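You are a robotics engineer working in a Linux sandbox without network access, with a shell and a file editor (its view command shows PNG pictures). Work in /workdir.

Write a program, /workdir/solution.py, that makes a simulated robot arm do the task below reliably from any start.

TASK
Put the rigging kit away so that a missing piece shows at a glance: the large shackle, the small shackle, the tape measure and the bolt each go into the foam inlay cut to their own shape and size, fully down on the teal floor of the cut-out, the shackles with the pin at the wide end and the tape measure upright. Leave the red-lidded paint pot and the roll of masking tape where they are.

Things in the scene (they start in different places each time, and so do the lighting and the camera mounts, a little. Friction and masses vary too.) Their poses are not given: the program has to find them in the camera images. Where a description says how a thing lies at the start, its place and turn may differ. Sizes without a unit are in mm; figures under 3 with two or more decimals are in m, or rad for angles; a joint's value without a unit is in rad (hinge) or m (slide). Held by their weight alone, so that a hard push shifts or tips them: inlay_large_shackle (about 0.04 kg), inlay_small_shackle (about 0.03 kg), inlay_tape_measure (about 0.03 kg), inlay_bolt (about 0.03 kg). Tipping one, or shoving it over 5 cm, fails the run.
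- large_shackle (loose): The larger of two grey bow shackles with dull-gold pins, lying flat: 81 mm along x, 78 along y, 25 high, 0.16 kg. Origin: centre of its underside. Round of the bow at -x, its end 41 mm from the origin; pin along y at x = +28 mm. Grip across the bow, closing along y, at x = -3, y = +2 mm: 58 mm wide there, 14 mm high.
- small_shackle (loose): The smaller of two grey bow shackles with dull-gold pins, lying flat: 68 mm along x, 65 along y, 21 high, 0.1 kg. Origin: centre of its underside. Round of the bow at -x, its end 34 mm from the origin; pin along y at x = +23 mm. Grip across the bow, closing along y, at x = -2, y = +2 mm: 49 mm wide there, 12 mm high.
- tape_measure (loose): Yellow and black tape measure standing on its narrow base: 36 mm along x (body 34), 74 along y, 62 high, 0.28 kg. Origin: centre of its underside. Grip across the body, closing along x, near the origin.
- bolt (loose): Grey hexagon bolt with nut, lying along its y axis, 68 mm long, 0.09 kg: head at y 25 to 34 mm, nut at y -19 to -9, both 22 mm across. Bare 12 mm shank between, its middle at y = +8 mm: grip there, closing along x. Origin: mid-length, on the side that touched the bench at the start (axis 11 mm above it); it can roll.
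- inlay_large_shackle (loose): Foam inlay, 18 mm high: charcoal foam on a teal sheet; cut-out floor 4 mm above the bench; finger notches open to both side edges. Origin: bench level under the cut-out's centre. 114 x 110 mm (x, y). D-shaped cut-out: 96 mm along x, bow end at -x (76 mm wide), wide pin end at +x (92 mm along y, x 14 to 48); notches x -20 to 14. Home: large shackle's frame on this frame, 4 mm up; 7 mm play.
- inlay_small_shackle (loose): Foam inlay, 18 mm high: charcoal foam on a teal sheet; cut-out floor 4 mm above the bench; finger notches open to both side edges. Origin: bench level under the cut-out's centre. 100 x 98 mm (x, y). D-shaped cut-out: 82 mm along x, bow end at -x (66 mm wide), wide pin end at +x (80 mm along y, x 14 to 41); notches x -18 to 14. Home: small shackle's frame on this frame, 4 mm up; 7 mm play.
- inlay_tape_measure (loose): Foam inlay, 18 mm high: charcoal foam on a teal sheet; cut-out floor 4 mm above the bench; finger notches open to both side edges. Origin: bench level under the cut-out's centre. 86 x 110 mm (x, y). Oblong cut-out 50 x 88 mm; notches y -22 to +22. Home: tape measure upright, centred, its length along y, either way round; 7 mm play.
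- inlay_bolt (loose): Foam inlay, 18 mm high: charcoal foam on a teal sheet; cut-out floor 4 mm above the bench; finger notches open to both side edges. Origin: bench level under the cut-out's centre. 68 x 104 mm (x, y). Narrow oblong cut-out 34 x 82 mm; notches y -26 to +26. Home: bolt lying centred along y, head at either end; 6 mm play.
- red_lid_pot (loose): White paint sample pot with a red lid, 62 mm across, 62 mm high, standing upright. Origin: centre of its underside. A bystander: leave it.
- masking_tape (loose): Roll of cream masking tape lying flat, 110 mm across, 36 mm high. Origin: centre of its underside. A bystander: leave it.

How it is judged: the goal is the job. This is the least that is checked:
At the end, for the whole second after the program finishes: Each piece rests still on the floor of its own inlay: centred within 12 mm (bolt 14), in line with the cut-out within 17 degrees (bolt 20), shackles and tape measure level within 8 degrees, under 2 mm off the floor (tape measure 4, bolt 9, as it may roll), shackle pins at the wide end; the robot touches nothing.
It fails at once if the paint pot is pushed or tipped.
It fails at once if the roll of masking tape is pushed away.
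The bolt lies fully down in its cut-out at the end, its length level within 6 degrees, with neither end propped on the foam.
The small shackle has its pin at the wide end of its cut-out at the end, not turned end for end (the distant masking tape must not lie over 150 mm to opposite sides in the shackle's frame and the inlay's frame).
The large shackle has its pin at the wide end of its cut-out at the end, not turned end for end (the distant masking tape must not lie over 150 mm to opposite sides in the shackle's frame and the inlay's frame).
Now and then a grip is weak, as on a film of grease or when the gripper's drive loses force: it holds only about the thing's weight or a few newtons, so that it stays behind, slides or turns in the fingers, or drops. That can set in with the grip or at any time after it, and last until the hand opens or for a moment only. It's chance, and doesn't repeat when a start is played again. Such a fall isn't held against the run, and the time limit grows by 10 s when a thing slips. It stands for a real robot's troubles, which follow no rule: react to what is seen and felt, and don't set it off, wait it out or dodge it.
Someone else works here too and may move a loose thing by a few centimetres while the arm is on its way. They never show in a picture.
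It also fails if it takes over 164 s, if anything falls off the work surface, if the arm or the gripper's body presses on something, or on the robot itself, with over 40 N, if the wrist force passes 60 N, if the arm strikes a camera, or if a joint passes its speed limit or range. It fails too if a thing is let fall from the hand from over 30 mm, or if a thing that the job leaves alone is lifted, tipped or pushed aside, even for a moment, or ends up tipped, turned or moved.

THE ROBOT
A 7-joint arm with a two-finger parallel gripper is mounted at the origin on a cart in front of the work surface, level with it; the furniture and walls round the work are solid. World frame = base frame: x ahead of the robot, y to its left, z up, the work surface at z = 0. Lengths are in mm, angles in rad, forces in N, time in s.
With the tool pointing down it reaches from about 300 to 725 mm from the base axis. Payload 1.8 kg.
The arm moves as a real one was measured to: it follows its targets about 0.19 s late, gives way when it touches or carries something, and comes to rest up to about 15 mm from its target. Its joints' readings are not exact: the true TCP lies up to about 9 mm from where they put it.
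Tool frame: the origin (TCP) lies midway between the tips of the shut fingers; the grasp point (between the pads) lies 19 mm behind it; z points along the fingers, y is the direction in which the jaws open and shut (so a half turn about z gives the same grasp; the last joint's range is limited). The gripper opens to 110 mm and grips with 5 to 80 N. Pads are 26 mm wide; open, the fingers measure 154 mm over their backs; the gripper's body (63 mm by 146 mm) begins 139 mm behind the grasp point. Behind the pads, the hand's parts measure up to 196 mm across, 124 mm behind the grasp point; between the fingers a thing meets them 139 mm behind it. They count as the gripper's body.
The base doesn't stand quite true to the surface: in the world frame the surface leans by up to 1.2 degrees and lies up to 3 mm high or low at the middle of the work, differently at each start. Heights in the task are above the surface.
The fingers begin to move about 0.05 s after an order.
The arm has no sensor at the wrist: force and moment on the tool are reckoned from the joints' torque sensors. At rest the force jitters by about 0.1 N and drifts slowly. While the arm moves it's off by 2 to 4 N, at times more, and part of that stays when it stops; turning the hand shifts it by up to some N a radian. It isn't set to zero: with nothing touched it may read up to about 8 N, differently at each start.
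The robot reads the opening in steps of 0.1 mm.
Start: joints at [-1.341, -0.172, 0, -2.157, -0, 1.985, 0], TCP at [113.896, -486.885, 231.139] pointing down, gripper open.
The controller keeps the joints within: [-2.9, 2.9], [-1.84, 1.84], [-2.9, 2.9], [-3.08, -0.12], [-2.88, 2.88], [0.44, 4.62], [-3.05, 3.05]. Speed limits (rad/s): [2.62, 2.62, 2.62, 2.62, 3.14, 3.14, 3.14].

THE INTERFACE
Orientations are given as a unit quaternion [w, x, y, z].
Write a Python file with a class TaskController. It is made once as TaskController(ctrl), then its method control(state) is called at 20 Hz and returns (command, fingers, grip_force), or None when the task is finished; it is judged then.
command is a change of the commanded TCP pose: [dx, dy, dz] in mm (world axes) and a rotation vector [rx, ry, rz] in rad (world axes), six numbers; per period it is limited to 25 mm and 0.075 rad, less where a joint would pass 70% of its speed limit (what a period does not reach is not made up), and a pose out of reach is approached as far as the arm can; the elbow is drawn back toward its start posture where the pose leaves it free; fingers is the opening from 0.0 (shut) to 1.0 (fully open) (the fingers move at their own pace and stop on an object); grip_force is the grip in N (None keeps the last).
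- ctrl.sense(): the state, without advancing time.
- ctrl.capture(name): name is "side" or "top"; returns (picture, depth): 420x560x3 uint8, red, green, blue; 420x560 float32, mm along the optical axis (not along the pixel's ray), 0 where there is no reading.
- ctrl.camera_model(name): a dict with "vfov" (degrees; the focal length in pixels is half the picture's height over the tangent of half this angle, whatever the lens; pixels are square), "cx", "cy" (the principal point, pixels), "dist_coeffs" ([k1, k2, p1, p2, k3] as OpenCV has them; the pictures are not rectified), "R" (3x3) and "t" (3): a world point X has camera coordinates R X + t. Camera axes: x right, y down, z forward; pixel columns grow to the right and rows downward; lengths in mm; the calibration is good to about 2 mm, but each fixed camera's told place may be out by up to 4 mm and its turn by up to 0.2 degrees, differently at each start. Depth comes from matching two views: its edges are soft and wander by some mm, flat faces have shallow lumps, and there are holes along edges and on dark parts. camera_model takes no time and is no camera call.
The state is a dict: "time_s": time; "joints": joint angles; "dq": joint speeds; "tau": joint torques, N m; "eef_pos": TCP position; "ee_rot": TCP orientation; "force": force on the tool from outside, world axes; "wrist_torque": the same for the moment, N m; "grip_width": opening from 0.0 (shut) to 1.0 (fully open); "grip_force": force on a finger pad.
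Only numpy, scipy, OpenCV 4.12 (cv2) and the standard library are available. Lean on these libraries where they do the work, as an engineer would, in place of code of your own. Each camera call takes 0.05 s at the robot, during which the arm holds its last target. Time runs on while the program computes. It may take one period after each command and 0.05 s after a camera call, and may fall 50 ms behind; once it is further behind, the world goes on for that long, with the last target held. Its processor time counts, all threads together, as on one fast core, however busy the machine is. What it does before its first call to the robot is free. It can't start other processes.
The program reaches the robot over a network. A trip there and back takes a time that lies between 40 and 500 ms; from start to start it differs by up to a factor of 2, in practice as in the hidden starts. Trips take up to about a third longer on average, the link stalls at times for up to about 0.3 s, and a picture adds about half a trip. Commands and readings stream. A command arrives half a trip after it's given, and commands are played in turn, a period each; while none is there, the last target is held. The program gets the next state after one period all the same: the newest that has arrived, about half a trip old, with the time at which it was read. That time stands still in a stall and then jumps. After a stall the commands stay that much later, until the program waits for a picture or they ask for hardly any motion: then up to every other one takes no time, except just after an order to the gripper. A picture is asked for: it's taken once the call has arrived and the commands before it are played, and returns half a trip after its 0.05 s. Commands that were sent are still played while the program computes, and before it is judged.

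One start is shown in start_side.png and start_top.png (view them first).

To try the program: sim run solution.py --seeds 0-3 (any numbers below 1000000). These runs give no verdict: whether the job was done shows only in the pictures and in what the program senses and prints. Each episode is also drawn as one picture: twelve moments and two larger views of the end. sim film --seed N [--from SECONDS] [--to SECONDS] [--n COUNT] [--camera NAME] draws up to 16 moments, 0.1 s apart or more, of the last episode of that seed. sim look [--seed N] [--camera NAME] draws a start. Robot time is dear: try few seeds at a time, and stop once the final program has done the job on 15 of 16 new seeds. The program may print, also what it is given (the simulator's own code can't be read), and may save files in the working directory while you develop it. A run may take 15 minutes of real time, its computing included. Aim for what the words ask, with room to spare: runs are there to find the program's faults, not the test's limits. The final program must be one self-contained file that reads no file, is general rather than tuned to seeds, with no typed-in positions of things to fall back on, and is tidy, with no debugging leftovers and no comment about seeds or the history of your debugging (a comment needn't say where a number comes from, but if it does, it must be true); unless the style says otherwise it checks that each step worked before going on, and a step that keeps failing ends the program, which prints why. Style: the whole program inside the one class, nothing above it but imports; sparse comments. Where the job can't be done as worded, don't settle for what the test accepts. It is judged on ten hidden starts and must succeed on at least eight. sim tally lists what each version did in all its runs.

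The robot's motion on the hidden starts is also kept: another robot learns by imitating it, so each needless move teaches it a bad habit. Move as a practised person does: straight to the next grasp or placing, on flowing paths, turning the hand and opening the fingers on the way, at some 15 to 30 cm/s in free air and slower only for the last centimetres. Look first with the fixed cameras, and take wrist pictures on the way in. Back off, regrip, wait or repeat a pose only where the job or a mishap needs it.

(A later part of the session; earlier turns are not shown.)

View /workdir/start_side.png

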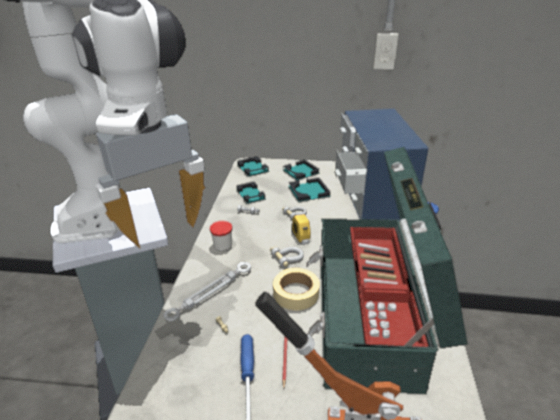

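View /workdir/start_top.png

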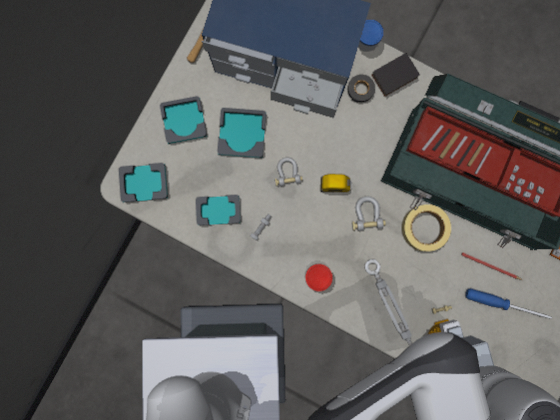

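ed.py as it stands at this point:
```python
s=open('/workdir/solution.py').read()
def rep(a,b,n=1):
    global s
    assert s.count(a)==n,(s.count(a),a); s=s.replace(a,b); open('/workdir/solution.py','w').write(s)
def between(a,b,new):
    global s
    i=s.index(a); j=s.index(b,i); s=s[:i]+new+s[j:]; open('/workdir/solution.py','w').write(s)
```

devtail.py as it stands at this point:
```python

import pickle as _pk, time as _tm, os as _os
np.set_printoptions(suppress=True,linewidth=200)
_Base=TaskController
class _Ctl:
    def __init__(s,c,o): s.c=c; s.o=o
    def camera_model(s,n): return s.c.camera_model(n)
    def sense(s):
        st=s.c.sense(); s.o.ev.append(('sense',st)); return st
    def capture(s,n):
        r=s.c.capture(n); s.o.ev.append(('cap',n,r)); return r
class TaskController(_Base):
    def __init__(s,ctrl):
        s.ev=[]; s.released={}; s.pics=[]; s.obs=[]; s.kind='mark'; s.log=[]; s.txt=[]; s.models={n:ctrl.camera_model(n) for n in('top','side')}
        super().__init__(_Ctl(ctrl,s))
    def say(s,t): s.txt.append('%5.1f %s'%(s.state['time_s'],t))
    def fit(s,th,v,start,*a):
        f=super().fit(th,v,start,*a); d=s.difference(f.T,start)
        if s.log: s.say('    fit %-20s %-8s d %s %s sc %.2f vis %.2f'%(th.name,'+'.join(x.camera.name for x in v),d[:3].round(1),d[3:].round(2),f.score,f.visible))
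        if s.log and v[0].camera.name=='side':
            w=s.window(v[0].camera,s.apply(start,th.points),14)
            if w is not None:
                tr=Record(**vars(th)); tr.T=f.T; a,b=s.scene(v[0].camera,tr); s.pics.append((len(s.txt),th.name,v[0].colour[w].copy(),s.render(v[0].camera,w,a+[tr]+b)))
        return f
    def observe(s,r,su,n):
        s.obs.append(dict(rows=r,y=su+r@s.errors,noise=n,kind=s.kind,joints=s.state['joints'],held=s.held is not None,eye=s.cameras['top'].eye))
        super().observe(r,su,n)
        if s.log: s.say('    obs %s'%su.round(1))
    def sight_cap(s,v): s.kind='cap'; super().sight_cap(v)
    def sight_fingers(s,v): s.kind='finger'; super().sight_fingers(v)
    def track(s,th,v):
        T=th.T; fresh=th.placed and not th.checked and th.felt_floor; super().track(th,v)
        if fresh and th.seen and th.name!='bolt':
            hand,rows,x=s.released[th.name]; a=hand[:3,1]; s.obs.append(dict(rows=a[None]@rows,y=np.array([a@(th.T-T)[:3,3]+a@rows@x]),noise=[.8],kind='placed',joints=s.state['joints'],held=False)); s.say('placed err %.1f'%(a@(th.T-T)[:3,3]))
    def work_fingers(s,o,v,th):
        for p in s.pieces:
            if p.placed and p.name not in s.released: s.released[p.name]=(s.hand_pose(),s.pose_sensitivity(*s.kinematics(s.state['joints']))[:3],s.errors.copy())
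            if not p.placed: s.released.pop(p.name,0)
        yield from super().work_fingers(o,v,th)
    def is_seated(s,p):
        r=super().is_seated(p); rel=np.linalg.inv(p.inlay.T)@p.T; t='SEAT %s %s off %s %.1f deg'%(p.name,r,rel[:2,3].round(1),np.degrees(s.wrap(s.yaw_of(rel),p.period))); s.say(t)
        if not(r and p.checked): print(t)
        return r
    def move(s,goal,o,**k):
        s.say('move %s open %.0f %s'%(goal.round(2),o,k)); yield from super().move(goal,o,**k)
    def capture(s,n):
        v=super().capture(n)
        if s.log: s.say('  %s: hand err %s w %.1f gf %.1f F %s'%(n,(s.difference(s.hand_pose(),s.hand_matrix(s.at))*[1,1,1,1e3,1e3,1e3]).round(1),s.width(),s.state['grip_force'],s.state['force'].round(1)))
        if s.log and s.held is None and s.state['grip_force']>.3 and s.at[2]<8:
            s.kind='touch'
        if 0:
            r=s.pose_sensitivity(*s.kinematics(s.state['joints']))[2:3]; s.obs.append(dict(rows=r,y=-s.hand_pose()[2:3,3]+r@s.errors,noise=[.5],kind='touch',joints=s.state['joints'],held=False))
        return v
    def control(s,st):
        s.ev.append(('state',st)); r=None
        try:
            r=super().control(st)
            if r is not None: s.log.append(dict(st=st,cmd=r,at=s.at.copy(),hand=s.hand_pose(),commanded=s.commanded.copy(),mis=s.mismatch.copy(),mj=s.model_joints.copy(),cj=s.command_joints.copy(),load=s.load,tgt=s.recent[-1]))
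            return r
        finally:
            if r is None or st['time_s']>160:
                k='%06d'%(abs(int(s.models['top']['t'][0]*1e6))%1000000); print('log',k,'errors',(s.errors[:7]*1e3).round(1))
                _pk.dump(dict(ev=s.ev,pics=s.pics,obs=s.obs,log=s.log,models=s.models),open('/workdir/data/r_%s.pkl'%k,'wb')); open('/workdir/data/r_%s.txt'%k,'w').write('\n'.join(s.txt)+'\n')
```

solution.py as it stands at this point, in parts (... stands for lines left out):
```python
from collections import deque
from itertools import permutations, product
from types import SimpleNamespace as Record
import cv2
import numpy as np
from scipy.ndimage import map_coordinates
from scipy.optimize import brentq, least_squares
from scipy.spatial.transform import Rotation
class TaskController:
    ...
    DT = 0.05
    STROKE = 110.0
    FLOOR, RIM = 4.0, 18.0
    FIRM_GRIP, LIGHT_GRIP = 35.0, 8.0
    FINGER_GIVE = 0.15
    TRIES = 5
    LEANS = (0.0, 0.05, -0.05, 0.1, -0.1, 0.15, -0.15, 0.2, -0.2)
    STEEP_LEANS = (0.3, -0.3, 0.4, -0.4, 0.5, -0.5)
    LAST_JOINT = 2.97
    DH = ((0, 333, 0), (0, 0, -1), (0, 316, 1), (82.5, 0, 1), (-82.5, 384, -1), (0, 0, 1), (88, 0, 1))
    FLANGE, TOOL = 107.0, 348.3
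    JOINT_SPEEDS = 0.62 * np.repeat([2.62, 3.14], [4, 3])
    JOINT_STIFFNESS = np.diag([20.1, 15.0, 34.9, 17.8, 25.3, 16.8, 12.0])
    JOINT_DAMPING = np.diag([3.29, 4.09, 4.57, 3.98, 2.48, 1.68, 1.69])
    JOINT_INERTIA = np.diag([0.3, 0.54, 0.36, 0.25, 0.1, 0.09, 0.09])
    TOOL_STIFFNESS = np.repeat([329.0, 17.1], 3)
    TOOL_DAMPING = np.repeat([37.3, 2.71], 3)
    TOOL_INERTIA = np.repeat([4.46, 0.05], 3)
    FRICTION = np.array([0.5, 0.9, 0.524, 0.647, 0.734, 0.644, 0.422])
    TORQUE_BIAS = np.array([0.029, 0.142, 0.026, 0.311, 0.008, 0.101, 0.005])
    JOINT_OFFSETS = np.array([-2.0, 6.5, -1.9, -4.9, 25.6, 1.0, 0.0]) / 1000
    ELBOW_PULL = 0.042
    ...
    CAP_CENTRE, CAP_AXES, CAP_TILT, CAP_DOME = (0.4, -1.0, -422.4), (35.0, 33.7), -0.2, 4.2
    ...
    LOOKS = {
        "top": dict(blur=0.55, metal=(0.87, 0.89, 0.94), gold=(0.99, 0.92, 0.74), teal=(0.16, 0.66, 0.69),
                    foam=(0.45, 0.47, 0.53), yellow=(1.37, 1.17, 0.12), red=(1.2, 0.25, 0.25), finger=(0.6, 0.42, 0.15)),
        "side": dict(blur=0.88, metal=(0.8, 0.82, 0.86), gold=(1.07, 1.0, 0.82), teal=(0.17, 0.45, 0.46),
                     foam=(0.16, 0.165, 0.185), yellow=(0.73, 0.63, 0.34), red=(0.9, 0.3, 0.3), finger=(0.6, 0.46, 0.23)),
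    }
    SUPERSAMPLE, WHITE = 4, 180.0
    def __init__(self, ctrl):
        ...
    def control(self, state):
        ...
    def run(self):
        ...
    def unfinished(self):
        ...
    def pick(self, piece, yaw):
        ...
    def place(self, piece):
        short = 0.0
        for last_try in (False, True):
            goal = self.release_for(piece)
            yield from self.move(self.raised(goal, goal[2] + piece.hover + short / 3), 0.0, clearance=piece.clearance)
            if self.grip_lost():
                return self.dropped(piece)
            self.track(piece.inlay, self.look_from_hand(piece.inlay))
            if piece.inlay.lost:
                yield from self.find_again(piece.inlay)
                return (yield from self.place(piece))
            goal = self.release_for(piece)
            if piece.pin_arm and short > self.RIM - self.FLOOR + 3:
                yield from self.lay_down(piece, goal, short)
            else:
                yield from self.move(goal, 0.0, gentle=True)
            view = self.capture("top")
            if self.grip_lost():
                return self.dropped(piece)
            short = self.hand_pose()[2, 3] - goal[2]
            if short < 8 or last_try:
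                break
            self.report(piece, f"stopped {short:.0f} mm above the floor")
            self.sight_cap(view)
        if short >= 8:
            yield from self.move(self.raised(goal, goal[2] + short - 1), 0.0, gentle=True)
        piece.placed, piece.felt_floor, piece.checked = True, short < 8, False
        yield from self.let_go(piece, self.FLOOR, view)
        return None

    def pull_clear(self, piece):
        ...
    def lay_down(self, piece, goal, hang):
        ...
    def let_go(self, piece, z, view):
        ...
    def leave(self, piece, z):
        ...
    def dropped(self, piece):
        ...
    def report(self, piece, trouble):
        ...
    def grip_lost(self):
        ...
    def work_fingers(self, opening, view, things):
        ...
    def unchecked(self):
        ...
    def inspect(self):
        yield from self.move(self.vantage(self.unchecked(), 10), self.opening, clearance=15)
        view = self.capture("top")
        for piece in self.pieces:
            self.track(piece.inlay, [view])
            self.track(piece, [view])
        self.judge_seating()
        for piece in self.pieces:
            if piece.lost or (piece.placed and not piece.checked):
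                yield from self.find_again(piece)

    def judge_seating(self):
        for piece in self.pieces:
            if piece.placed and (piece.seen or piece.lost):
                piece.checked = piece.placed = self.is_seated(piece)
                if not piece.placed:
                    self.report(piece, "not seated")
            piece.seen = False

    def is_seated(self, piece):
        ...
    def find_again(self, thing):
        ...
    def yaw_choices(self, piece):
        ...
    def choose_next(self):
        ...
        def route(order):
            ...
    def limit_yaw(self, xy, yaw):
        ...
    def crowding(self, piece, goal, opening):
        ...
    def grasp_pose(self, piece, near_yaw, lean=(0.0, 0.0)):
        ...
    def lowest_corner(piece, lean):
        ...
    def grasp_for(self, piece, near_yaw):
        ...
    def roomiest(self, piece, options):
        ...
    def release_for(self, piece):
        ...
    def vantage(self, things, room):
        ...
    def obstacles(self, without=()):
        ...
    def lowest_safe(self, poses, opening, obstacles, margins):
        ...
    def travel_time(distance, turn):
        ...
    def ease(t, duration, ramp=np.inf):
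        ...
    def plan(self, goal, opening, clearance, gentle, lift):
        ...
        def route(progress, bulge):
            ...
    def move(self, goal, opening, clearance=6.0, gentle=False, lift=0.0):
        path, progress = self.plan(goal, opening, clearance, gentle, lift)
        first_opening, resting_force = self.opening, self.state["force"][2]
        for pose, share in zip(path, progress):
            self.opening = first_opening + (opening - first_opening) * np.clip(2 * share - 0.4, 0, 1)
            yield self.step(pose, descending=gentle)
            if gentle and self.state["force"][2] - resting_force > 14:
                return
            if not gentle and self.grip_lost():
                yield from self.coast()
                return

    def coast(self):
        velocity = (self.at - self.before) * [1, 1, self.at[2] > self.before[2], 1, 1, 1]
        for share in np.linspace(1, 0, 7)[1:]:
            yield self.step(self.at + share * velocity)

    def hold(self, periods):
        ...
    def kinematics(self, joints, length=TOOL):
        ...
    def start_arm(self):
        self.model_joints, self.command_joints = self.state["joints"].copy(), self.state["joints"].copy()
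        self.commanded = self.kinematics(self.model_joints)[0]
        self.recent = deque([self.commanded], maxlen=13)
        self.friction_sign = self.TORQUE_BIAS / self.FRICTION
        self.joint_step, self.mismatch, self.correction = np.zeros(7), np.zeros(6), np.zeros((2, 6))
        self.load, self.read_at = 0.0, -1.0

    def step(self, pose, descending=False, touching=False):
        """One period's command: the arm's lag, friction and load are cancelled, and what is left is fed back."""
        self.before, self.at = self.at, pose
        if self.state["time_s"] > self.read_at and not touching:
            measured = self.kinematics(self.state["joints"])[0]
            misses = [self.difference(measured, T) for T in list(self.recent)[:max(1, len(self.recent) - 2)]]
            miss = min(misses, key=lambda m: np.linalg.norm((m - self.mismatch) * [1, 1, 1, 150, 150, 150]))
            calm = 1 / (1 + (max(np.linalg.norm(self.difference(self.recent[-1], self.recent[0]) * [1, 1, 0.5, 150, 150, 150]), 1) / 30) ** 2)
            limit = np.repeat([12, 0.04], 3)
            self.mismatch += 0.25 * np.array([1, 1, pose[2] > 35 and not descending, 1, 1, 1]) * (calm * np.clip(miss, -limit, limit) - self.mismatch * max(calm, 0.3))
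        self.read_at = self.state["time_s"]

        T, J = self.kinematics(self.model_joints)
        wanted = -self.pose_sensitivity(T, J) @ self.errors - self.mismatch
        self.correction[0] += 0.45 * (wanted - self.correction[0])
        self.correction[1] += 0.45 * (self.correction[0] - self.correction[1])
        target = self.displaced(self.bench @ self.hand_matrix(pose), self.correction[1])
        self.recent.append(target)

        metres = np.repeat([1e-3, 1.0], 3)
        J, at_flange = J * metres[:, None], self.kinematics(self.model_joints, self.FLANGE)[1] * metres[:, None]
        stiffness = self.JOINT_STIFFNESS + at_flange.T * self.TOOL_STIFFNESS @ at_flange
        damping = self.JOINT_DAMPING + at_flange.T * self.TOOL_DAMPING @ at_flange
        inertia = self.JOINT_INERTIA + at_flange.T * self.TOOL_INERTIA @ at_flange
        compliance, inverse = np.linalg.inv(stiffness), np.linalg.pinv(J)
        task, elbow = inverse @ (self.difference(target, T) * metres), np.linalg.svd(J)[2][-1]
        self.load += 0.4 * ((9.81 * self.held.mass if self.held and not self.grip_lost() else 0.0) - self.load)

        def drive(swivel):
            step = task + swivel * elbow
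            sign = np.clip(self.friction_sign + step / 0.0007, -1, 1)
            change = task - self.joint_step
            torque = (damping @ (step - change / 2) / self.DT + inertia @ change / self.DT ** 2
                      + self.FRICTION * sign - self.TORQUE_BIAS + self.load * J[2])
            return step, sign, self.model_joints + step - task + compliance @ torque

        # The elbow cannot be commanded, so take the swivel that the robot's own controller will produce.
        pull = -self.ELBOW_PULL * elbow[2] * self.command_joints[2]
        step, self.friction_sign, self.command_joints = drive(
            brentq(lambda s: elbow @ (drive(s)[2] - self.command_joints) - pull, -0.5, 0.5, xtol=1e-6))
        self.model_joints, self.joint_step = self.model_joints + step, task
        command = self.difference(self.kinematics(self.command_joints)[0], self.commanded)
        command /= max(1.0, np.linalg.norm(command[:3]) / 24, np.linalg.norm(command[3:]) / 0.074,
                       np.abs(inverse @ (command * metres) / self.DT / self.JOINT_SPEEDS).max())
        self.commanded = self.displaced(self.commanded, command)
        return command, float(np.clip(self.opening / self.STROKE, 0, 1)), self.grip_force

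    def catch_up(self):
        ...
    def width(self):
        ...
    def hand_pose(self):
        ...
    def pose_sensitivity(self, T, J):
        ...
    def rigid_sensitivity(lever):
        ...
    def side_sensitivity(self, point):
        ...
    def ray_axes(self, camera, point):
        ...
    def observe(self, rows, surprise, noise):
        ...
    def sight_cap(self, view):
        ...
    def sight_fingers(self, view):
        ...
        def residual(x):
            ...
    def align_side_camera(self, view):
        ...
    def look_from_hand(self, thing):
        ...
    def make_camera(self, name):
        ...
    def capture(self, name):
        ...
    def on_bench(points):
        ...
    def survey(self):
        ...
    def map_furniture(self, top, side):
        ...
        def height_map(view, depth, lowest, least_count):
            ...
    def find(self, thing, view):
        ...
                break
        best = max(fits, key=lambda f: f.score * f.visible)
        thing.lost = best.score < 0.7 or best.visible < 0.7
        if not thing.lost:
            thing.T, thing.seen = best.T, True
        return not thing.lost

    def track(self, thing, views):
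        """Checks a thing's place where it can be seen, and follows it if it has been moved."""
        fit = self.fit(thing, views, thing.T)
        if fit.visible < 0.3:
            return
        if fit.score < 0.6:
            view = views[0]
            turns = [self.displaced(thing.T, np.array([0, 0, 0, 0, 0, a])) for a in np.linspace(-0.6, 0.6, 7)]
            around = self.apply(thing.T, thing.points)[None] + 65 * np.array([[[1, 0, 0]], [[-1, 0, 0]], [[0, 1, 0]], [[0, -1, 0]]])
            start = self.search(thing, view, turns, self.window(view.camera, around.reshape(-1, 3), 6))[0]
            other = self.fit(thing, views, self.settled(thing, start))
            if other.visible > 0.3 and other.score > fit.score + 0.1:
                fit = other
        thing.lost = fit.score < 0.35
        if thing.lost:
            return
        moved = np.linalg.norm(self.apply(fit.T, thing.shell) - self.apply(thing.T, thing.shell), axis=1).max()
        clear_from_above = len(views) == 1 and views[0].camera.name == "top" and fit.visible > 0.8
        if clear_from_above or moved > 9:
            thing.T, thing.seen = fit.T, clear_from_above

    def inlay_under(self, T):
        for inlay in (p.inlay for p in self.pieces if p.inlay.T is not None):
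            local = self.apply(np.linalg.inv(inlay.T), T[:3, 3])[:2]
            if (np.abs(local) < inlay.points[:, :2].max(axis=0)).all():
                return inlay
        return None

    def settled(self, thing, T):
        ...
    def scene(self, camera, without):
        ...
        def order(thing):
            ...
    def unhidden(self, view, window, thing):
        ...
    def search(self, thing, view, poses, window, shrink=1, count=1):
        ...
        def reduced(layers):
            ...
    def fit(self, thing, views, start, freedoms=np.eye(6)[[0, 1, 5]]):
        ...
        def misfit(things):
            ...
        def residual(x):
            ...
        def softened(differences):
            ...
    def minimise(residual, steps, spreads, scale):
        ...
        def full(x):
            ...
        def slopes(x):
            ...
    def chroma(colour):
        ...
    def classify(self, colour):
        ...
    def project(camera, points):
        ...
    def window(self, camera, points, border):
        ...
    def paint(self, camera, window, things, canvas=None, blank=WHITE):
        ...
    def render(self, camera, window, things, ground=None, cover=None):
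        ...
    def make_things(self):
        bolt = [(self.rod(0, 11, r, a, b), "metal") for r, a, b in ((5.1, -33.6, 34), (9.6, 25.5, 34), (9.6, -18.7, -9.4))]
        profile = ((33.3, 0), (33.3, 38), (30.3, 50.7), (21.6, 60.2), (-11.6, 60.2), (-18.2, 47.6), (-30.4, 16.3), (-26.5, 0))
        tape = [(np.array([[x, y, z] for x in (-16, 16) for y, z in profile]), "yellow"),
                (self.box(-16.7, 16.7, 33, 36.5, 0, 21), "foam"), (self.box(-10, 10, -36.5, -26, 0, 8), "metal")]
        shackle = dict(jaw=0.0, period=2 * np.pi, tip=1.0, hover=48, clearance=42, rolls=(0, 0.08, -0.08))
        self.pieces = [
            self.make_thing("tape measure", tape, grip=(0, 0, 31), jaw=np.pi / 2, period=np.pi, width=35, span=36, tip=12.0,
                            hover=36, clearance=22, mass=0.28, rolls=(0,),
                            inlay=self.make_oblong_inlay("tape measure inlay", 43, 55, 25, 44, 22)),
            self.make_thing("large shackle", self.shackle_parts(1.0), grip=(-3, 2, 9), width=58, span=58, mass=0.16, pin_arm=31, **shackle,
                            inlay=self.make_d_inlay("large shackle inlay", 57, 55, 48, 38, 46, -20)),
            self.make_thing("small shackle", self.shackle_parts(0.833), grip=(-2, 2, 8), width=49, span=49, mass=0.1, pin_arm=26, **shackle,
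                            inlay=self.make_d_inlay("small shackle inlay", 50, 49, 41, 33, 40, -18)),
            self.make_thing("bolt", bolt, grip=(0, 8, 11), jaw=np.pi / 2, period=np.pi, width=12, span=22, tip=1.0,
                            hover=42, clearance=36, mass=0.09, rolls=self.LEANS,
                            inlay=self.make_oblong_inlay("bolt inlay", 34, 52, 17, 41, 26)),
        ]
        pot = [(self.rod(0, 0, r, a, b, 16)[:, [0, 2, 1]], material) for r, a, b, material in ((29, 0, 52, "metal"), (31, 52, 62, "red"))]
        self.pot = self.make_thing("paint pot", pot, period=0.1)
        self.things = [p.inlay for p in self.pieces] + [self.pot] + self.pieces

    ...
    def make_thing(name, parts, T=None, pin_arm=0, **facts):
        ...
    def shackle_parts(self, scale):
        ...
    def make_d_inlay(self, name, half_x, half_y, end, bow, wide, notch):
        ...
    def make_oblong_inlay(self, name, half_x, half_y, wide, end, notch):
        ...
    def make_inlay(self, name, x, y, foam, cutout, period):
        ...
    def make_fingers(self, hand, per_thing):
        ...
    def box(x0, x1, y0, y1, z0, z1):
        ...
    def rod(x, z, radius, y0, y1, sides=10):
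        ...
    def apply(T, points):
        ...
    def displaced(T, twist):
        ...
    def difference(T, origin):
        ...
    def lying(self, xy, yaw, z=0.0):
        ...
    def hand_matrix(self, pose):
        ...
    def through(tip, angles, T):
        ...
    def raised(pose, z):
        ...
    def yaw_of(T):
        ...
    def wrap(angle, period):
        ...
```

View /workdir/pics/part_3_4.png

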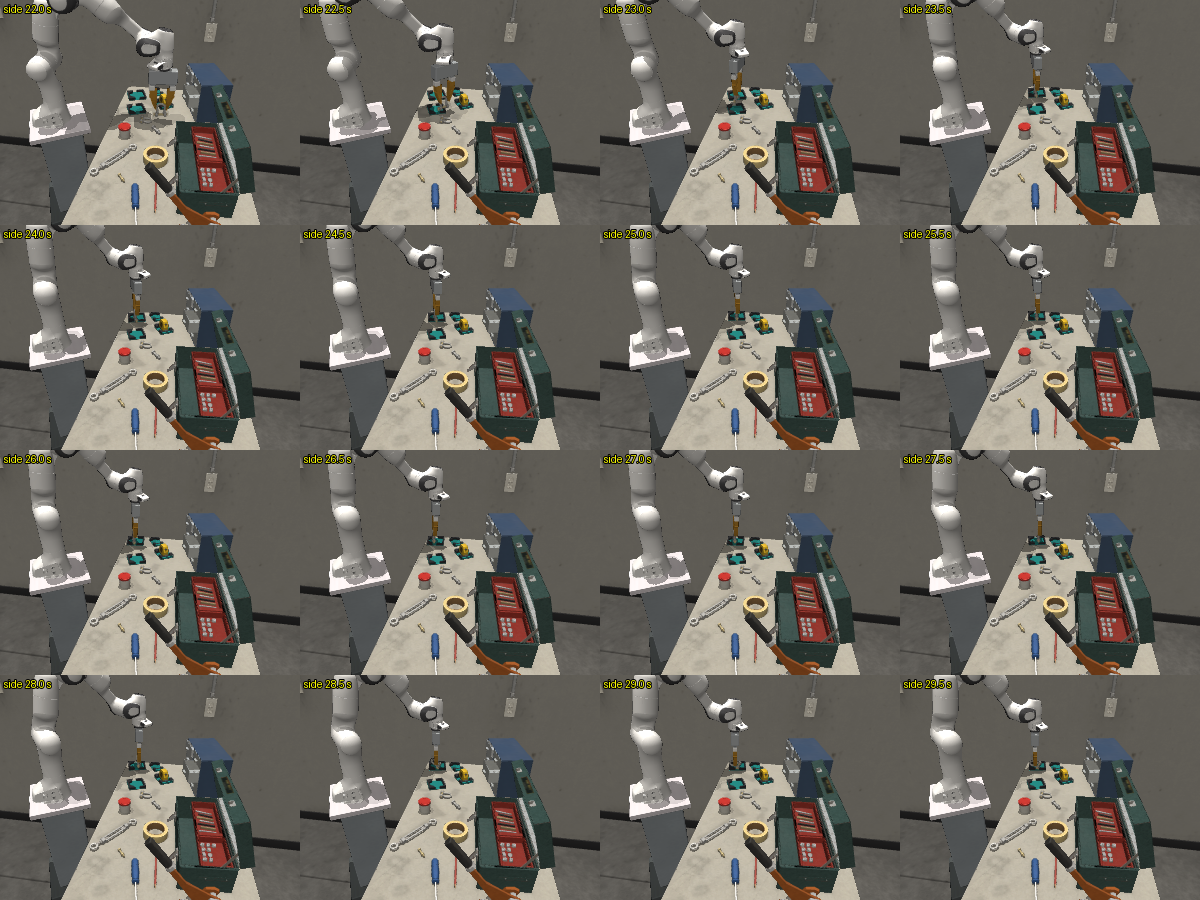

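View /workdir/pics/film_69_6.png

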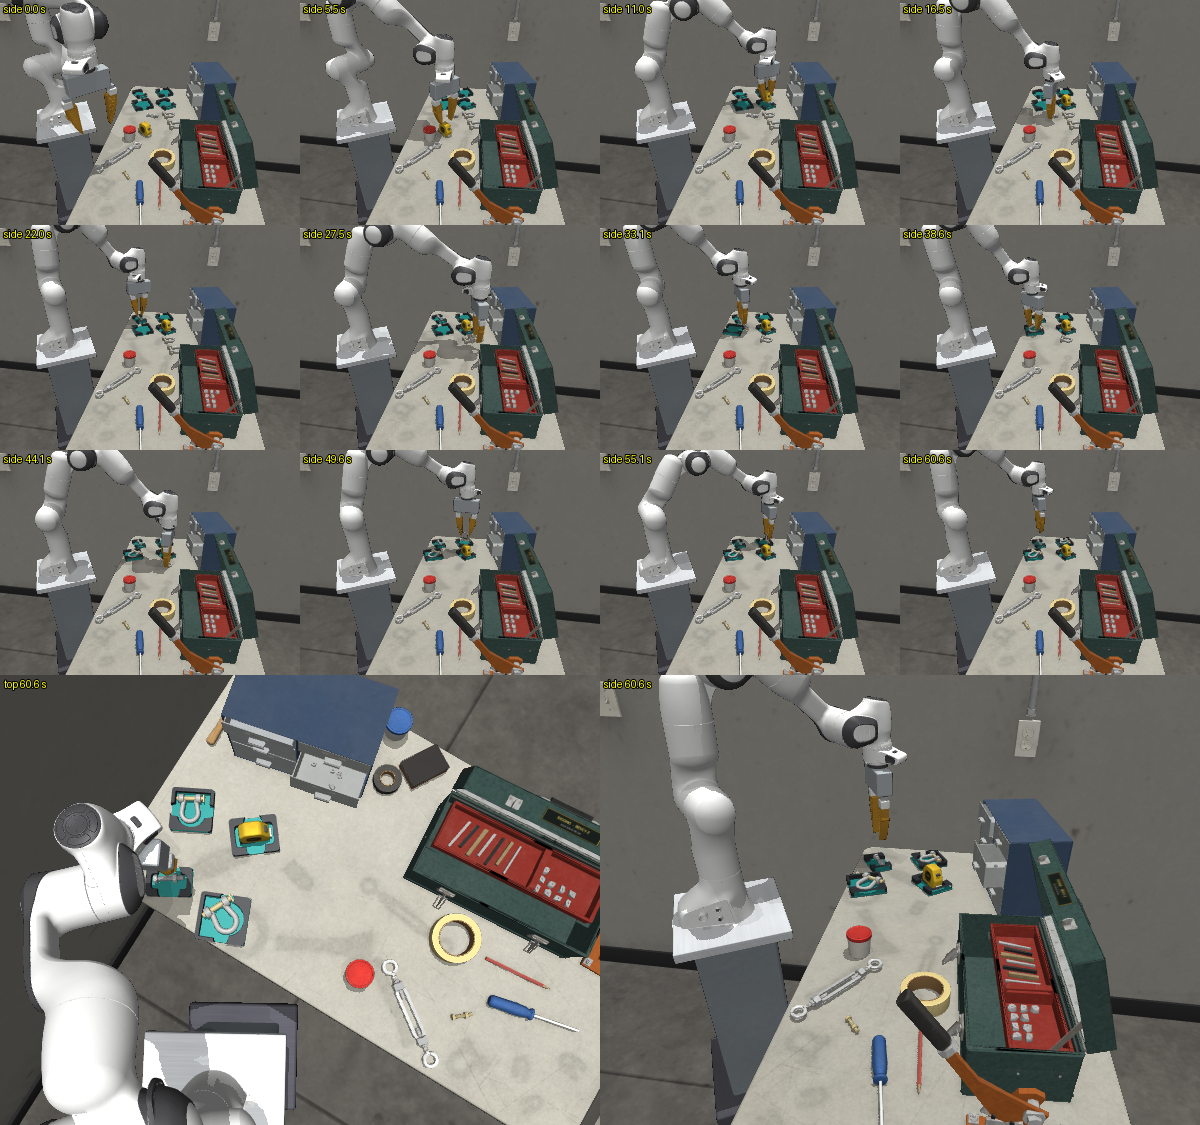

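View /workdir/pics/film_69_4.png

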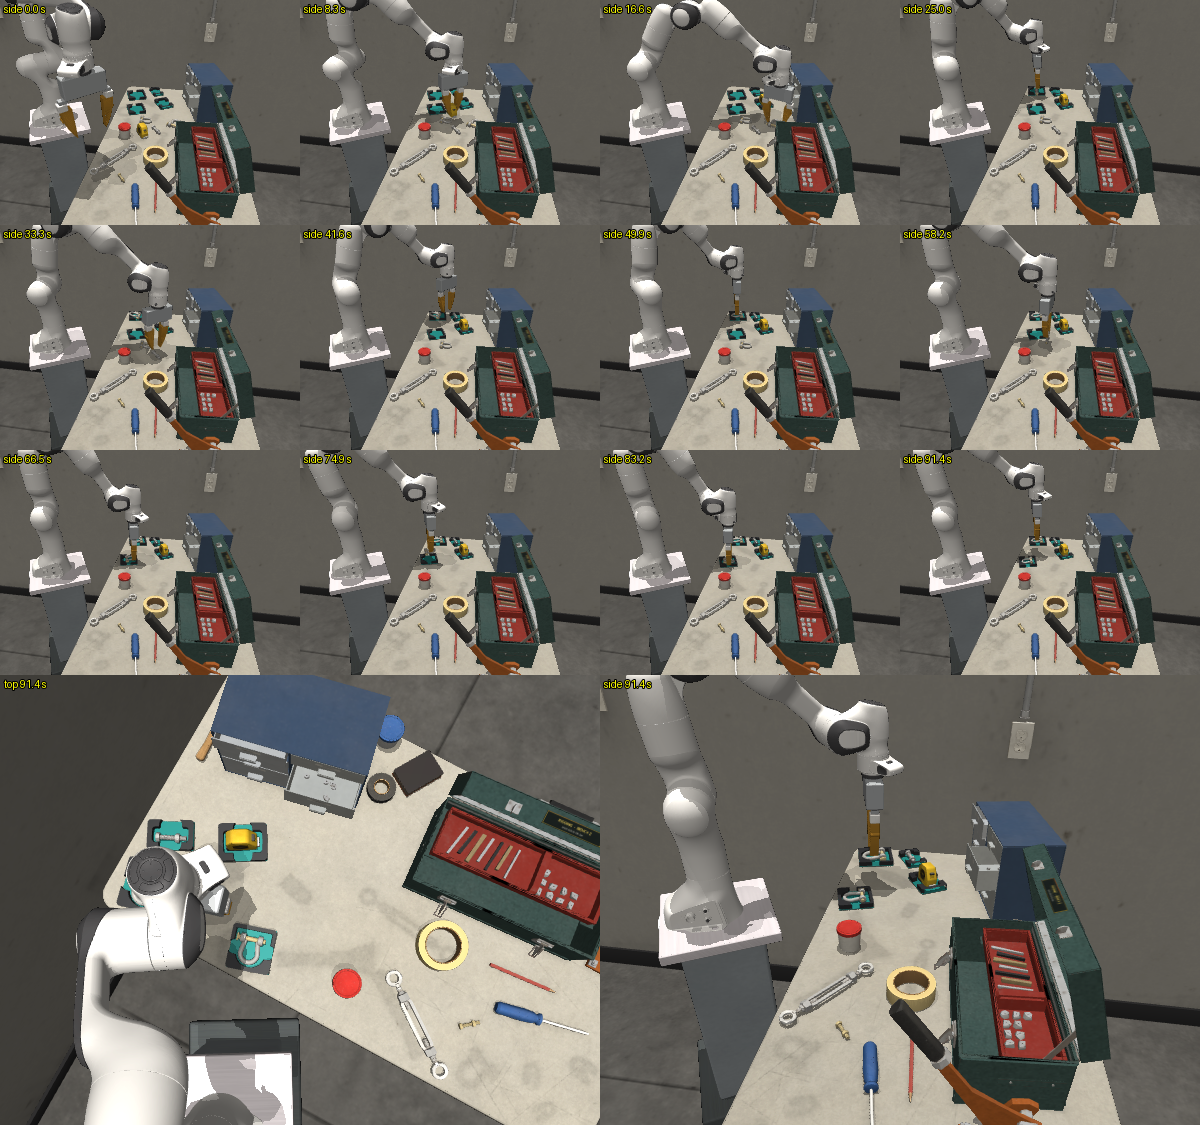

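```bash
cd /workdir && cat > e5.py <<'E'
from ed import *
rep("tip=1.0, hover=48, clearance=42,","tip=1.0, hover=60, clearance=46,")
rep("goal[2] + piece.hover + short / 3)","goal[2] + piece.hover)")
between("    def track(self","    def inlay_under(",'''    def track(self, thing, views):
        """Checks a thing's place where it can be seen, and follows it if it has been moved."""
        view = views[0]
        from_above = view.camera.name == "top"
        doubtful, hopeless = (0.85, 0.6) if from_above else (0.6, 0.35)
        fit = self.fit(thing, views, thing.T)
        if fit.visible < 0.3:
            return
        if fit.score < doubtful:
            turns = [self.displaced(thing.T, np.array([0, 0, 0, 0, 0, a])) for a in np.linspace(-0.8, 0.8, 9)]
            around = self.apply(thing.T, thing.points)[None] + 65 * np.array([[[1, 0, 0]], [[-1, 0, 0]], [[0, 1, 0]], [[0, -1, 0]]])
            start = self.search(thing, view, turns, self.window(view.camera, around.reshape(-1, 3), 6))[0]
            other = self.fit(thing, views, self.settled(thing, start))
            if other.visible > 0.3 and other.score > fit.score + (0.03 if from_above else 0.1):
                fit = other
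        thing.lost = fit.score < hopeless
        if thing.lost:
            return
        moved = np.linalg.norm(self.apply(fit.T, thing.shell) - self.apply(thing.T, thing.shell), axis=1).max()
        clear = from_above and fit.visible > (0.5 if fit.score > 0.9 else 0.8)
        if clear or moved > 9:
            thing.T, thing.seen = fit.T, clear

''')
rep('''        for piece in self.pieces:
            if piece.lost or (piece.placed and not piece.checked):''','''        for piece in self.pieces:
            if piece.inlay.lost:
                yield from self.find_again(piece.inlay)
            if piece.lost or (piece.placed and not piece.checked):''')
rep("if piece.placed and (piece.seen or piece.lost):","if piece.placed and (piece.seen or piece.lost) and not piece.inlay.lost:")
rep('''        first_opening, resting_force = self.opening, self.state["force"][2]
''','''        first_opening = self.opening
        if gentle:
            self.resting_force = self.state["force"][2]
''')
rep('self.state["force"][2] - resting_force > 14:','self.pressing() > 12:')
rep('''    def coast(self):''','''    def pressing(self):
        return self.state["force"][2] - self.resting_force

    def coast(self):''')
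rep('''        self.load, self.read_at = 0.0, -1.0
''','''        self.load, self.read_at, self.resting_force = 0.0, -1.0, self.state["force"][2]
''')
rep('''        if self.state["time_s"] > self.read_at and not touching:''','''        touching = touching or (pose[2] < 70 and self.pressing() > 6)
        if self.state["time_s"] > self.read_at and not touching:''')
E
python e5.py
sed -i "s/_pk.dump(dict(ev=s.ev,/_pk.dump(dict(ev=s.ev if st['time_s']<62 else [],/" devtail.py
cat solution.py devtail.py exptail.py > exp.py; OMP_NUM_THREADS=1 sim run exp.py --seeds 6,7
```

```text
seed 6: ran (94.82 s, 3.4 s of it while the program computed)
  peaks (forces smoothed over 0.04 s; joint_speed as a share of its limit): {'wrist_N': 15.73, 'joint_speed': 0.56}
  printed:
    SEAT tape measure True off [1.3 0.6] 0.1 deg
    SEAT bolt True off [7. 1.] 2.9 deg
    34.3 s, large shackle: slipped out of the fingers
    SEAT large shackle False off [ -12.9 -114.5] -23.0 deg
    35.9 s, large shackle: not seated
    SEAT large shackle True off [ 1.6 -0.7] -2.9 deg
    58.0 s, small shackle: stopped 37 mm above the floor
    SEAT small shackle False off [25.1  4.6] 0.0 deg
    65.3 s, small shackle: not seated
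    SEAT bolt False off [   6.7 -137.5] 11.7 deg
    69.3 s, bolt: not seated
    SEAT bolt True off [ 7.9 -1.8] 3.0 deg
    SEAT small shackle False off [10.  -3.9] -0.8 deg
    82.5 s, small shackle: not seated
    88.2 s, small shackle: slipped out of the fingers
    Stopping: cannot find the small shackle
    log 788804 errors [ 0.9  9.9 -3.9  0.8 22.4 -4.8  0. ]
seed 7: ran (60.08 s, 1.57 s of it while the program computed)
  peaks (forces smoothed over 0.04 s; joint_speed as a share of its limit): {'wrist_N': 21.25, 'joint_speed': 0.6}
  printed:
    16.0 s, small shackle: stopped 38 mm above the floor
    SEAT small shackle True off [6.  2.2] 4.7 deg
    SEAT bolt True off [ 7.8 -1.5] 5.0 deg
    SEAT tape measure True off [ 1.2 -0.5] 0.4 deg
    52.6 s, large shackle: stopped 47 mm above the floor
    SEAT large shackle True off [2.2 0.3] -2.0 deg
    All four pieces are seated in their inlays.
    log 002885 errors [-1.2  5.6 -1.6 -2.7 23.7 -1.4 -0. ]
seed 6 drawn, picture: /workdir/pics/film_71_6.png
seed 7 drawn, picture: /workdir/pics/film_71_7.png
2 run
```

```bash
cd /workdir && grep -v loosen data/r_788804.txt | awk '$1>56' | grep -E "move|hand err|SEAT|small|bolt"
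```

View /workdir/pics/film_71_6.png

```text
 56.5   side: hand err [ 1.1 -0.7 -1.  -2.7 -0.9 -0.1] w 47.8 gf 35.0 F [-6.4  3.5  0.9]
 56.5     fit small shackle inlay  side     d [-0.5 -5.9  0. ] [ 0.  0. -0.] sc 0.84 vis 0.76
 56.5 move [656.54  72.59   4.47  -0.06   0.     0.  ] open 0 {'gentle': True}
 58.0   top: hand err [ 12.2  -0.1  32.2   8.6 -36.2  -1.6] w 48.0 gf 35.1 F [-6.2  1.5 16.2]
 58.0 move [656.54  72.59  64.47  -0.06   0.     0.  ] open 0 {'clearance': 46}
 59.4   side: hand err [-2.6 -1.2 -0.  -2.6 10.5  0. ] w 48.0 gf 35.0 F [-4.7  2.5 -2.3]
 59.4     fit small shackle inlay  side     d [-3.1 -6.1  0. ] [0.   0.   0.02] sc 0.84 vis 0.76
 59.4 move [682.48  70.88  30.47  -0.06   0.     0.  ] open 0 {'gentle': True}
 62.6   top: hand err [-0.6  0.4  8.8 -1.2  8.6 -0.2] w 46.0 gf 8.2 F [-6.9  3.8  4. ]
 62.6 move [656.54  72.59  12.3   -0.06   0.     0.  ] open 0 {'gentle': True}
 63.4 move [508.72 133.82 100.    -0.06   0.     0.  ] open 63 {'clearance': 15}
 65.3   top: hand err [ 0.8 -1.  -1.5 -1.6 -0.  -0.7] w 63.0 gf 0.0 F [-5.1  3.  -0.1]
 65.3     fit small shackle inlay  top      d [-7.2  0.3  0. ] [0.   0.   0.02] sc 0.70 vis 0.80
 65.3     fit small shackle inlay  top      d [ 0.6 -0.3  0. ] [0.   0.   0.01] sc 0.85 vis 0.84
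 65.3     fit small shackle        top      d [-4.1  3.6  0. ] [0.   0.   0.01] sc 0.78 vis 1.00
 65.3     fit small shackle        top      d [0.2 0.4 0. ] [ 0.  0. -0.] sc 0.10 vis 1.00
 65.3     fit bolt inlay           top      d [0.4 5.1 0. ] [0.   0.   0.06] sc 0.01 vis 0.69
 65.3     fit bolt inlay           top      d [0. 0. 0.] [0. 0. 0.] sc 0.00 vis 0.00
 65.3     fit bolt                 top      d [-7.2  4.2  0. ] [0.   0.   0.02] sc 0.38 vis 1.00
 65.3     fit bolt                 top      d [0. 0. 0.] [0. 0. 0.] sc 0.00 vis 0.00
 65.3 SEAT tape measure True off [1.5 0.7] 0.3 deg
 65.3 SEAT large shackle True off [ 1.5 -0.6] -2.6 deg
 65.3 SEAT small shackle False off [25.1  4.6] 0.0 deg
 65.3 move [388.62 183.57 100.    -0.06   0.     0.  ] open 63 {'clearance': 25}
 67.7   top: hand err [-0.7 -0.  -0.2 -1.3 -0.1  0.5] w 63.0 gf 0.0 F [-3.7  3.9 -0.1]
 67.7     fit small shackle inlay  top      d [ 0.2 -0.1  0. ] [0. 0. 0.] sc 0.86 vis 0.82
 67.7     fit small shackle        top      d [-4.2  0.1  0. ] [0.   0.   0.02] sc 0.83 vis 1.00
 67.7     fit small shackle        top      d [0.1 0.1 0. ] [0. 0. 0.] sc 0.10 vis 1.00
 67.7     fit bolt                 top      d [-7.1  4.1  0. ] [0.   0.   0.02] sc 0.28 vis 1.00
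 67.7     fit bolt                 top      d [-13.3   9.1   0. ] [0.   0.   0.35] sc 0.36 vis 0.27
 67.7     fit bolt inlay           top      d [-0.9  0.6  0. ] [0.   0.   0.01] sc 0.82 vis 0.38
 67.7     fit bolt inlay           top      d [0. 0. 0.] [0. 0. 0.] sc 0.00 vis 0.00
 67.7     fit bolt inlay           top      d [0. 0. 0.] [0. 0. 0.] sc 0.00 vis 0.00
 67.7     fit bolt inlay           top      d [0. 0. 0.] [0. 0. 0.] sc 0.00 vis 0.00
 67.7 move [351.66 168.26 100.    -0.06   0.     0.  ] open 63 {'clearance': 25}
 69.3   top: hand err [ 0.5  0.7  2.   5.2 -1.8 -0.1] w 63.0 gf 0.0 F [-5.5  3.1 -0.1]
 69.3     fit small shackle inlay  top      d [ 0.2 -0.   0. ] [ 0.  0. -0.] sc 0.88 vis 0.80
 69.3     fit small shackle        top      d [-2.1 -0.1  0. ] [0.   0.   0.02] sc 0.84 vis 1.00
 69.3     fit small shackle        top      d [0.1 0.1 0. ] [ 0.  0. -0.] sc 0.10 vis 1.00
 69.3     fit bolt                 top      d [-6.5  3.6  0. ] [0.   0.   0.03] sc 0.25 vis 1.00
 69.3     fit bolt                 top      d [-1.6  5.8  0. ] [ 0.    0.   -0.13] sc 0.44 vis 0.32
 69.3     fit bolt inlay           top      d [-1.1  0.5  0. ] [0.   0.   0.04] sc 0.88 vis 0.87
 69.3     fit bolt inlay           top      d [-0.6  0.8  0. ] [ 0.    0.   -0.03] sc 0.87 vis 0.97
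 69.3     fit bolt inlay           top      d [0. 0. 0.] [0. 0. 0.] sc 0.00 vis 0.00
 69.3     fit bolt inlay           top      d [0.1 0.  0. ] [ 0.  0. -0.] sc 0.29 vis 1.00
 69.3 SEAT tape measure True off [1.6 0.7] 0.7 deg
 69.3 SEAT large shackle True off [ 1.6 -0.8] -2.7 deg
 69.3 SEAT bolt False off [   6.7 -137.5] 11.7 deg
 69.3 move [388.62 183.57 100.    -0.06   0.     0.  ] open 63 {'clearance': 25}
 70.7   top: hand err [ 2.4  0.4 -4.3 -2.7  3.3 -0.4] w 63.0 gf 0.0 F [-6.6  1.8  0.6]
 70.7     fit small shackle inlay  top      d [ 0.1 -0.   0. ] [ 0.  0. -0.] sc 0.89 vis 0.80
 70.7     fit bolt inlay           top      d [-0.1  3.7  0. ] [ 0.   0.  -0.3] sc 0.89 vis 0.33
 70.7     fit small shackle        top      d [-0.4  0.   0. ] [0.   0.   0.01] sc 0.85 vis 1.00
 70.7     fit small shackle        top      d [0.1 0.  0. ] [ 0.  0. -0.] sc 0.13 vis 1.00
 70.7     fit bolt                 top      d [ 2.4 11.7  0. ] [ 0.    0.   -0.01] sc 0.93 vis 0.46
 70.7     fit bolt                 top      d [5.5 8.2 0. ] [0.   0.   0.25] sc 0.94 vis 0.33
 70.7     fit bolt                 top      d [-0.6 10.6  0. ] [ 0.    0.   -0.25] sc 0.93 vis 0.55
 70.7     fit bolt                 top      d [ 4.3 15.1  0. ] [0.   0.   0.01] sc 0.94 vis 0.38
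 70.7 move [351.66 168.26 100.    -0.06   0.     0.  ] open 63 {'clearance': 25}
 72.0   top: hand err [-2.9 -0.6  3.1  0.3 -0.4  0.4] w 63.0 gf 0.0 F [-4.3  1.9  0.6]
 72.0     fit small shackle inlay  top      d [ 0.  -0.1  0. ] [ 0.  0. -0.] sc 0.89 vis 0.80
 72.0     fit bolt inlay           top      d [ 0.5 -0.   0. ] [ 0.    0.   -0.18] sc 0.95 vis 0.92
 72.0     fit small shackle        top      d [-0.1  0.   0. ] [ 0.  0. -0.] sc 0.85 vis 1.00
 72.0     fit small shackle        top      d [0.1 0.2 0. ] [0. 0. 0.] sc 0.85 vis 1.00
 72.0     fit bolt                 top      d [-3.6 -3.1  0. ] [0.   0.   0.06] sc 0.94 vis 1.00
 72.0 SEAT tape measure True off [1.7 0.8] 0.8 deg
 72.0 SEAT large shackle True off [ 1.6 -0.8] -2.7 deg
 72.0 SEAT bolt True off [ 7.9 -1.8] 3.0 deg
 72.0 move [644.29  76.38  48.     0.     0.     0.  ] open 71 {'clearance': 22}
 74.5   side: hand err [ 0.9 -0.  -0.8  0.9  1.   0.7] w 71.0 gf 0.0 F [-7.8  3.8  0.4]
 74.5     fit small shackle        side     d [-1.9  5.6  0. ] [ 0.    0.   -0.06] sc 0.85 vis 0.76
 74.5 move [644.29  76.38   5.     0.     0.     0.  ] open 71 {'gentle': True}
 76.2   top: hand err [ 2.1  0.6 11.9  5.  -7.1 -4.4] w 71.6 gf 3.5 F [-8.4  3.1  7.5]
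 76.2 move [644.29  76.38  18.86   0.     0.     0.  ] open 71 {'gentle': True}
 76.9     fit small shackle inlay  top      d [1.1 1.7 0. ] [ 0.    0.   -0.01] sc 0.85 vis 0.35
 76.9     fit small shackle inlay  top      d [ 2.2 -0.7  0. ] [ 0.    0.   -0.02] sc 0.85 vis 0.34
 77.2 move [623.59  73.27  79.19  -0.05   0.     0.  ] open 0 {'clearance': 46}
 78.5   side: hand err [ 1.  -0.   1.5 -0.6  0.   0.4] w 47.5 gf 37.3 F [-5.3  1.7 -1.8]
 78.5     fit small shackle inlay  side     d [-4.3 -1.3  0. ] [0.   0.   0.02] sc 0.95 vis 0.75
 78.5 move [623.59  73.27  19.19  -0.05   0.     0.  ] open 0 {'gentle': True}
 80.4   top: hand err [ 0.9 -0.2  4.9  0.3 -3.2 -0.1] w 47.5 gf 37.1 F [-6.5  3.8  4.5]
 80.7 move [475.77 134.5  100.    -0.05   0.     0.  ] open 63 {'clearance': 15}
 82.5   top: hand err [-0.5 -0.2 -1.7 -1.6  1.7  0.4] w 63.0 gf 0.0 F [-3.7  4.1  0.5]
 82.5     fit small shackle inlay  top      d [-6.1  2.   0. ] [ 0.  0. -0.] sc 0.84 vis 0.81
 82.5     fit small shackle inlay  top      d [ 0.8 -0.4  0. ] [0.   0.   0.02] sc 0.87 vis 0.81
 82.5     fit small shackle        top      d [-1.5 -2.   0. ] [0.   0.   0.01] sc 0.83 vis 1.00
 82.5     fit small shackle        top      d [-0.1 -0.2  0. ] [0. 0. 0.] sc 0.79 vis 1.00
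 82.5     fit bolt inlay           top      d [0. 0. 0.] [0. 0. 0.] sc 0.00 vis 0.00
 82.5     fit bolt                 top      d [0. 0. 0.] [0. 0. 0.] sc 0.00 vis 0.00
 82.5 SEAT tape measure True off [1.7 0.8] 0.8 deg
 82.5 SEAT large shackle True off [ 1.6 -0.8] -2.8 deg
 82.5 SEAT small shackle False off [10.  -3.9] -0.8 deg
 82.5 move [626.01  70.95  48.    -0.05   0.     0.  ] open 71 {'clearance': 22}
 84.7   side: hand err [ 0.6 -0.2 -0.   1.   0.7 -0.5] w 71.0 gf 0.0 F [-6.5  2.3  0.6]
 84.7     fit small shackle        side     d [-4.3  5.6  0. ] [ 0.    0.   -0.36] sc 0.90 vis 0.67
 84.7 move [622.62  77.05   5.    -0.42   0.     0.  ] open 71 {'gentle': True}
 86.4   top: hand err [ 1.8 -0.4 12.5 -0.5 -8.2  2.5] w 71.8 gf 5.2 F [-6.6  3.2  8.1]
 86.4 move [622.62  77.05  19.48  -0.42   0.     0.  ] open 71 {'gentle': True}
 87.1     fit small shackle inlay  top      d [0.2 0.7 0. ] [ 0.    0.   -0.02] sc 0.89 vis 0.21
 87.4 move [613.25  75.35  79.47  -0.04   0.     0.  ] open 0 {'clearance': 46}
 88.2 move [465.   136.5  100.    -0.02   0.     0.  ] open 0 {'clearance': 25}
 90.0   top: hand err [-0.8 -0.2 -2.3 -1.7  3.   0.1] w 13.8 gf 35.7 F [-5.6  2.9 -0.5]
 90.0     fit small shackle inlay  top      d [ 2.2 15.3  0. ] [ 0.    0.   -0.11] sc 0.88 vis 0.80
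 90.0     fit bolt inlay           top      d [0. 0. 0.] [0. 0. 0.] sc 0.00 vis 0.00
 90.0     fit bolt                 top      d [0. 0. 0.] [0. 0. 0.] sc 0.00 vis 0.00
 90.0     fit small shackle        top      d [0. 0. 0.] [0. 0. 0.] sc 0.00 vis 0.00
 90.0     fit small shackle        top      d [9.4 1.2 0. ] [ 0.    0.   -0.11] sc 0.34 vis 0.19
 90.0     fit small shackle        top      d [-0.9 -0.1  0. ] [0.   0.   0.03] sc 0.18 vis 0.84
 90.0     fit small shackle        top      d [-0.1  0.1  0. ] [ 0.  0. -0.] sc 0.34 vis 0.93
 90.0 move [415.5  186.   100.    -0.02   0.     0.  ] open 0 {'clearance': 25}
 91.5   top: hand err [ 0.3 -1.  -0.3 -1.6  0.1  0.1] w 13.8 gf 35.7 F [-5.2  1.9 -0.8]
 91.5     fit small shackle inlay  top      d [1.5 9.7 0. ] [ 0.    0.   -0.02] sc 0.98 vis 1.00
 91.5     fit bolt inlay           top      d [0. 0. 0.] [0. 0. 0.] sc 0.00 vis 0.00
 91.5     fit bolt                 top      d [0. 0. 0.] [0. 0. 0.] sc 0.00 vis 0.00
 91.5     fit small shackle        top      d [0. 0. 0.] [0. 0. 0.] sc 0.00 vis 0.00
 91.5     fit small shackle        top      d [0. 0. 0.] [0. 0. 0.] sc 0.00 vis 0.00
 91.5     fit small shackle        top      d [0. 0. 0.] [0. 0. 0.] sc 0.00 vis 0.00
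 91.5     fit small shackle        top      d [0. 0. 0.] [0. 0. 0.] sc 0.00 vis 0.00
 91.5 move [323.11 147.73 100.    -0.02   0.     0.  ] open 0 {'clearance': 25}
 93.2   top: hand err [-1.7 -0.3  0.1  0.6  2.2  2.4] w 13.8 gf 35.7 F [-5.8  3.2 -0.3]
 93.2     fit small shackle inlay  top      d [0.  0.1 0. ] [ 0.  0. -0.] sc 0.98 vis 1.00
 93.2     fit bolt inlay           top      d [-0. -0.  0.] [0. 0. 0.] sc 0.96 vis 0.87
 93.2     fit bolt                 top      d [-0.1 -0.1  0. ] [0. 0. 0.] sc 0.94 vis 1.00
 93.2     fit small shackle        top      d [-0.4  0.5  0. ] [ 0.  0. -0.] sc 0.23 vis 0.61
 93.2     fit small shackle        top      d [-1.1  1.1  0. ] [ 0.    0.   -0.01] sc 0.75 vis 0.29
 93.2     fit small shackle        top      d [-0.6  0.6  0. ] [ 0.    0.   -0.13] sc 0.52 vis 0.39
 93.2     fit small shackle        top      d [0.1 0.  0. ] [ 0.  0. -0.] sc 0.25 vis 1.00
```

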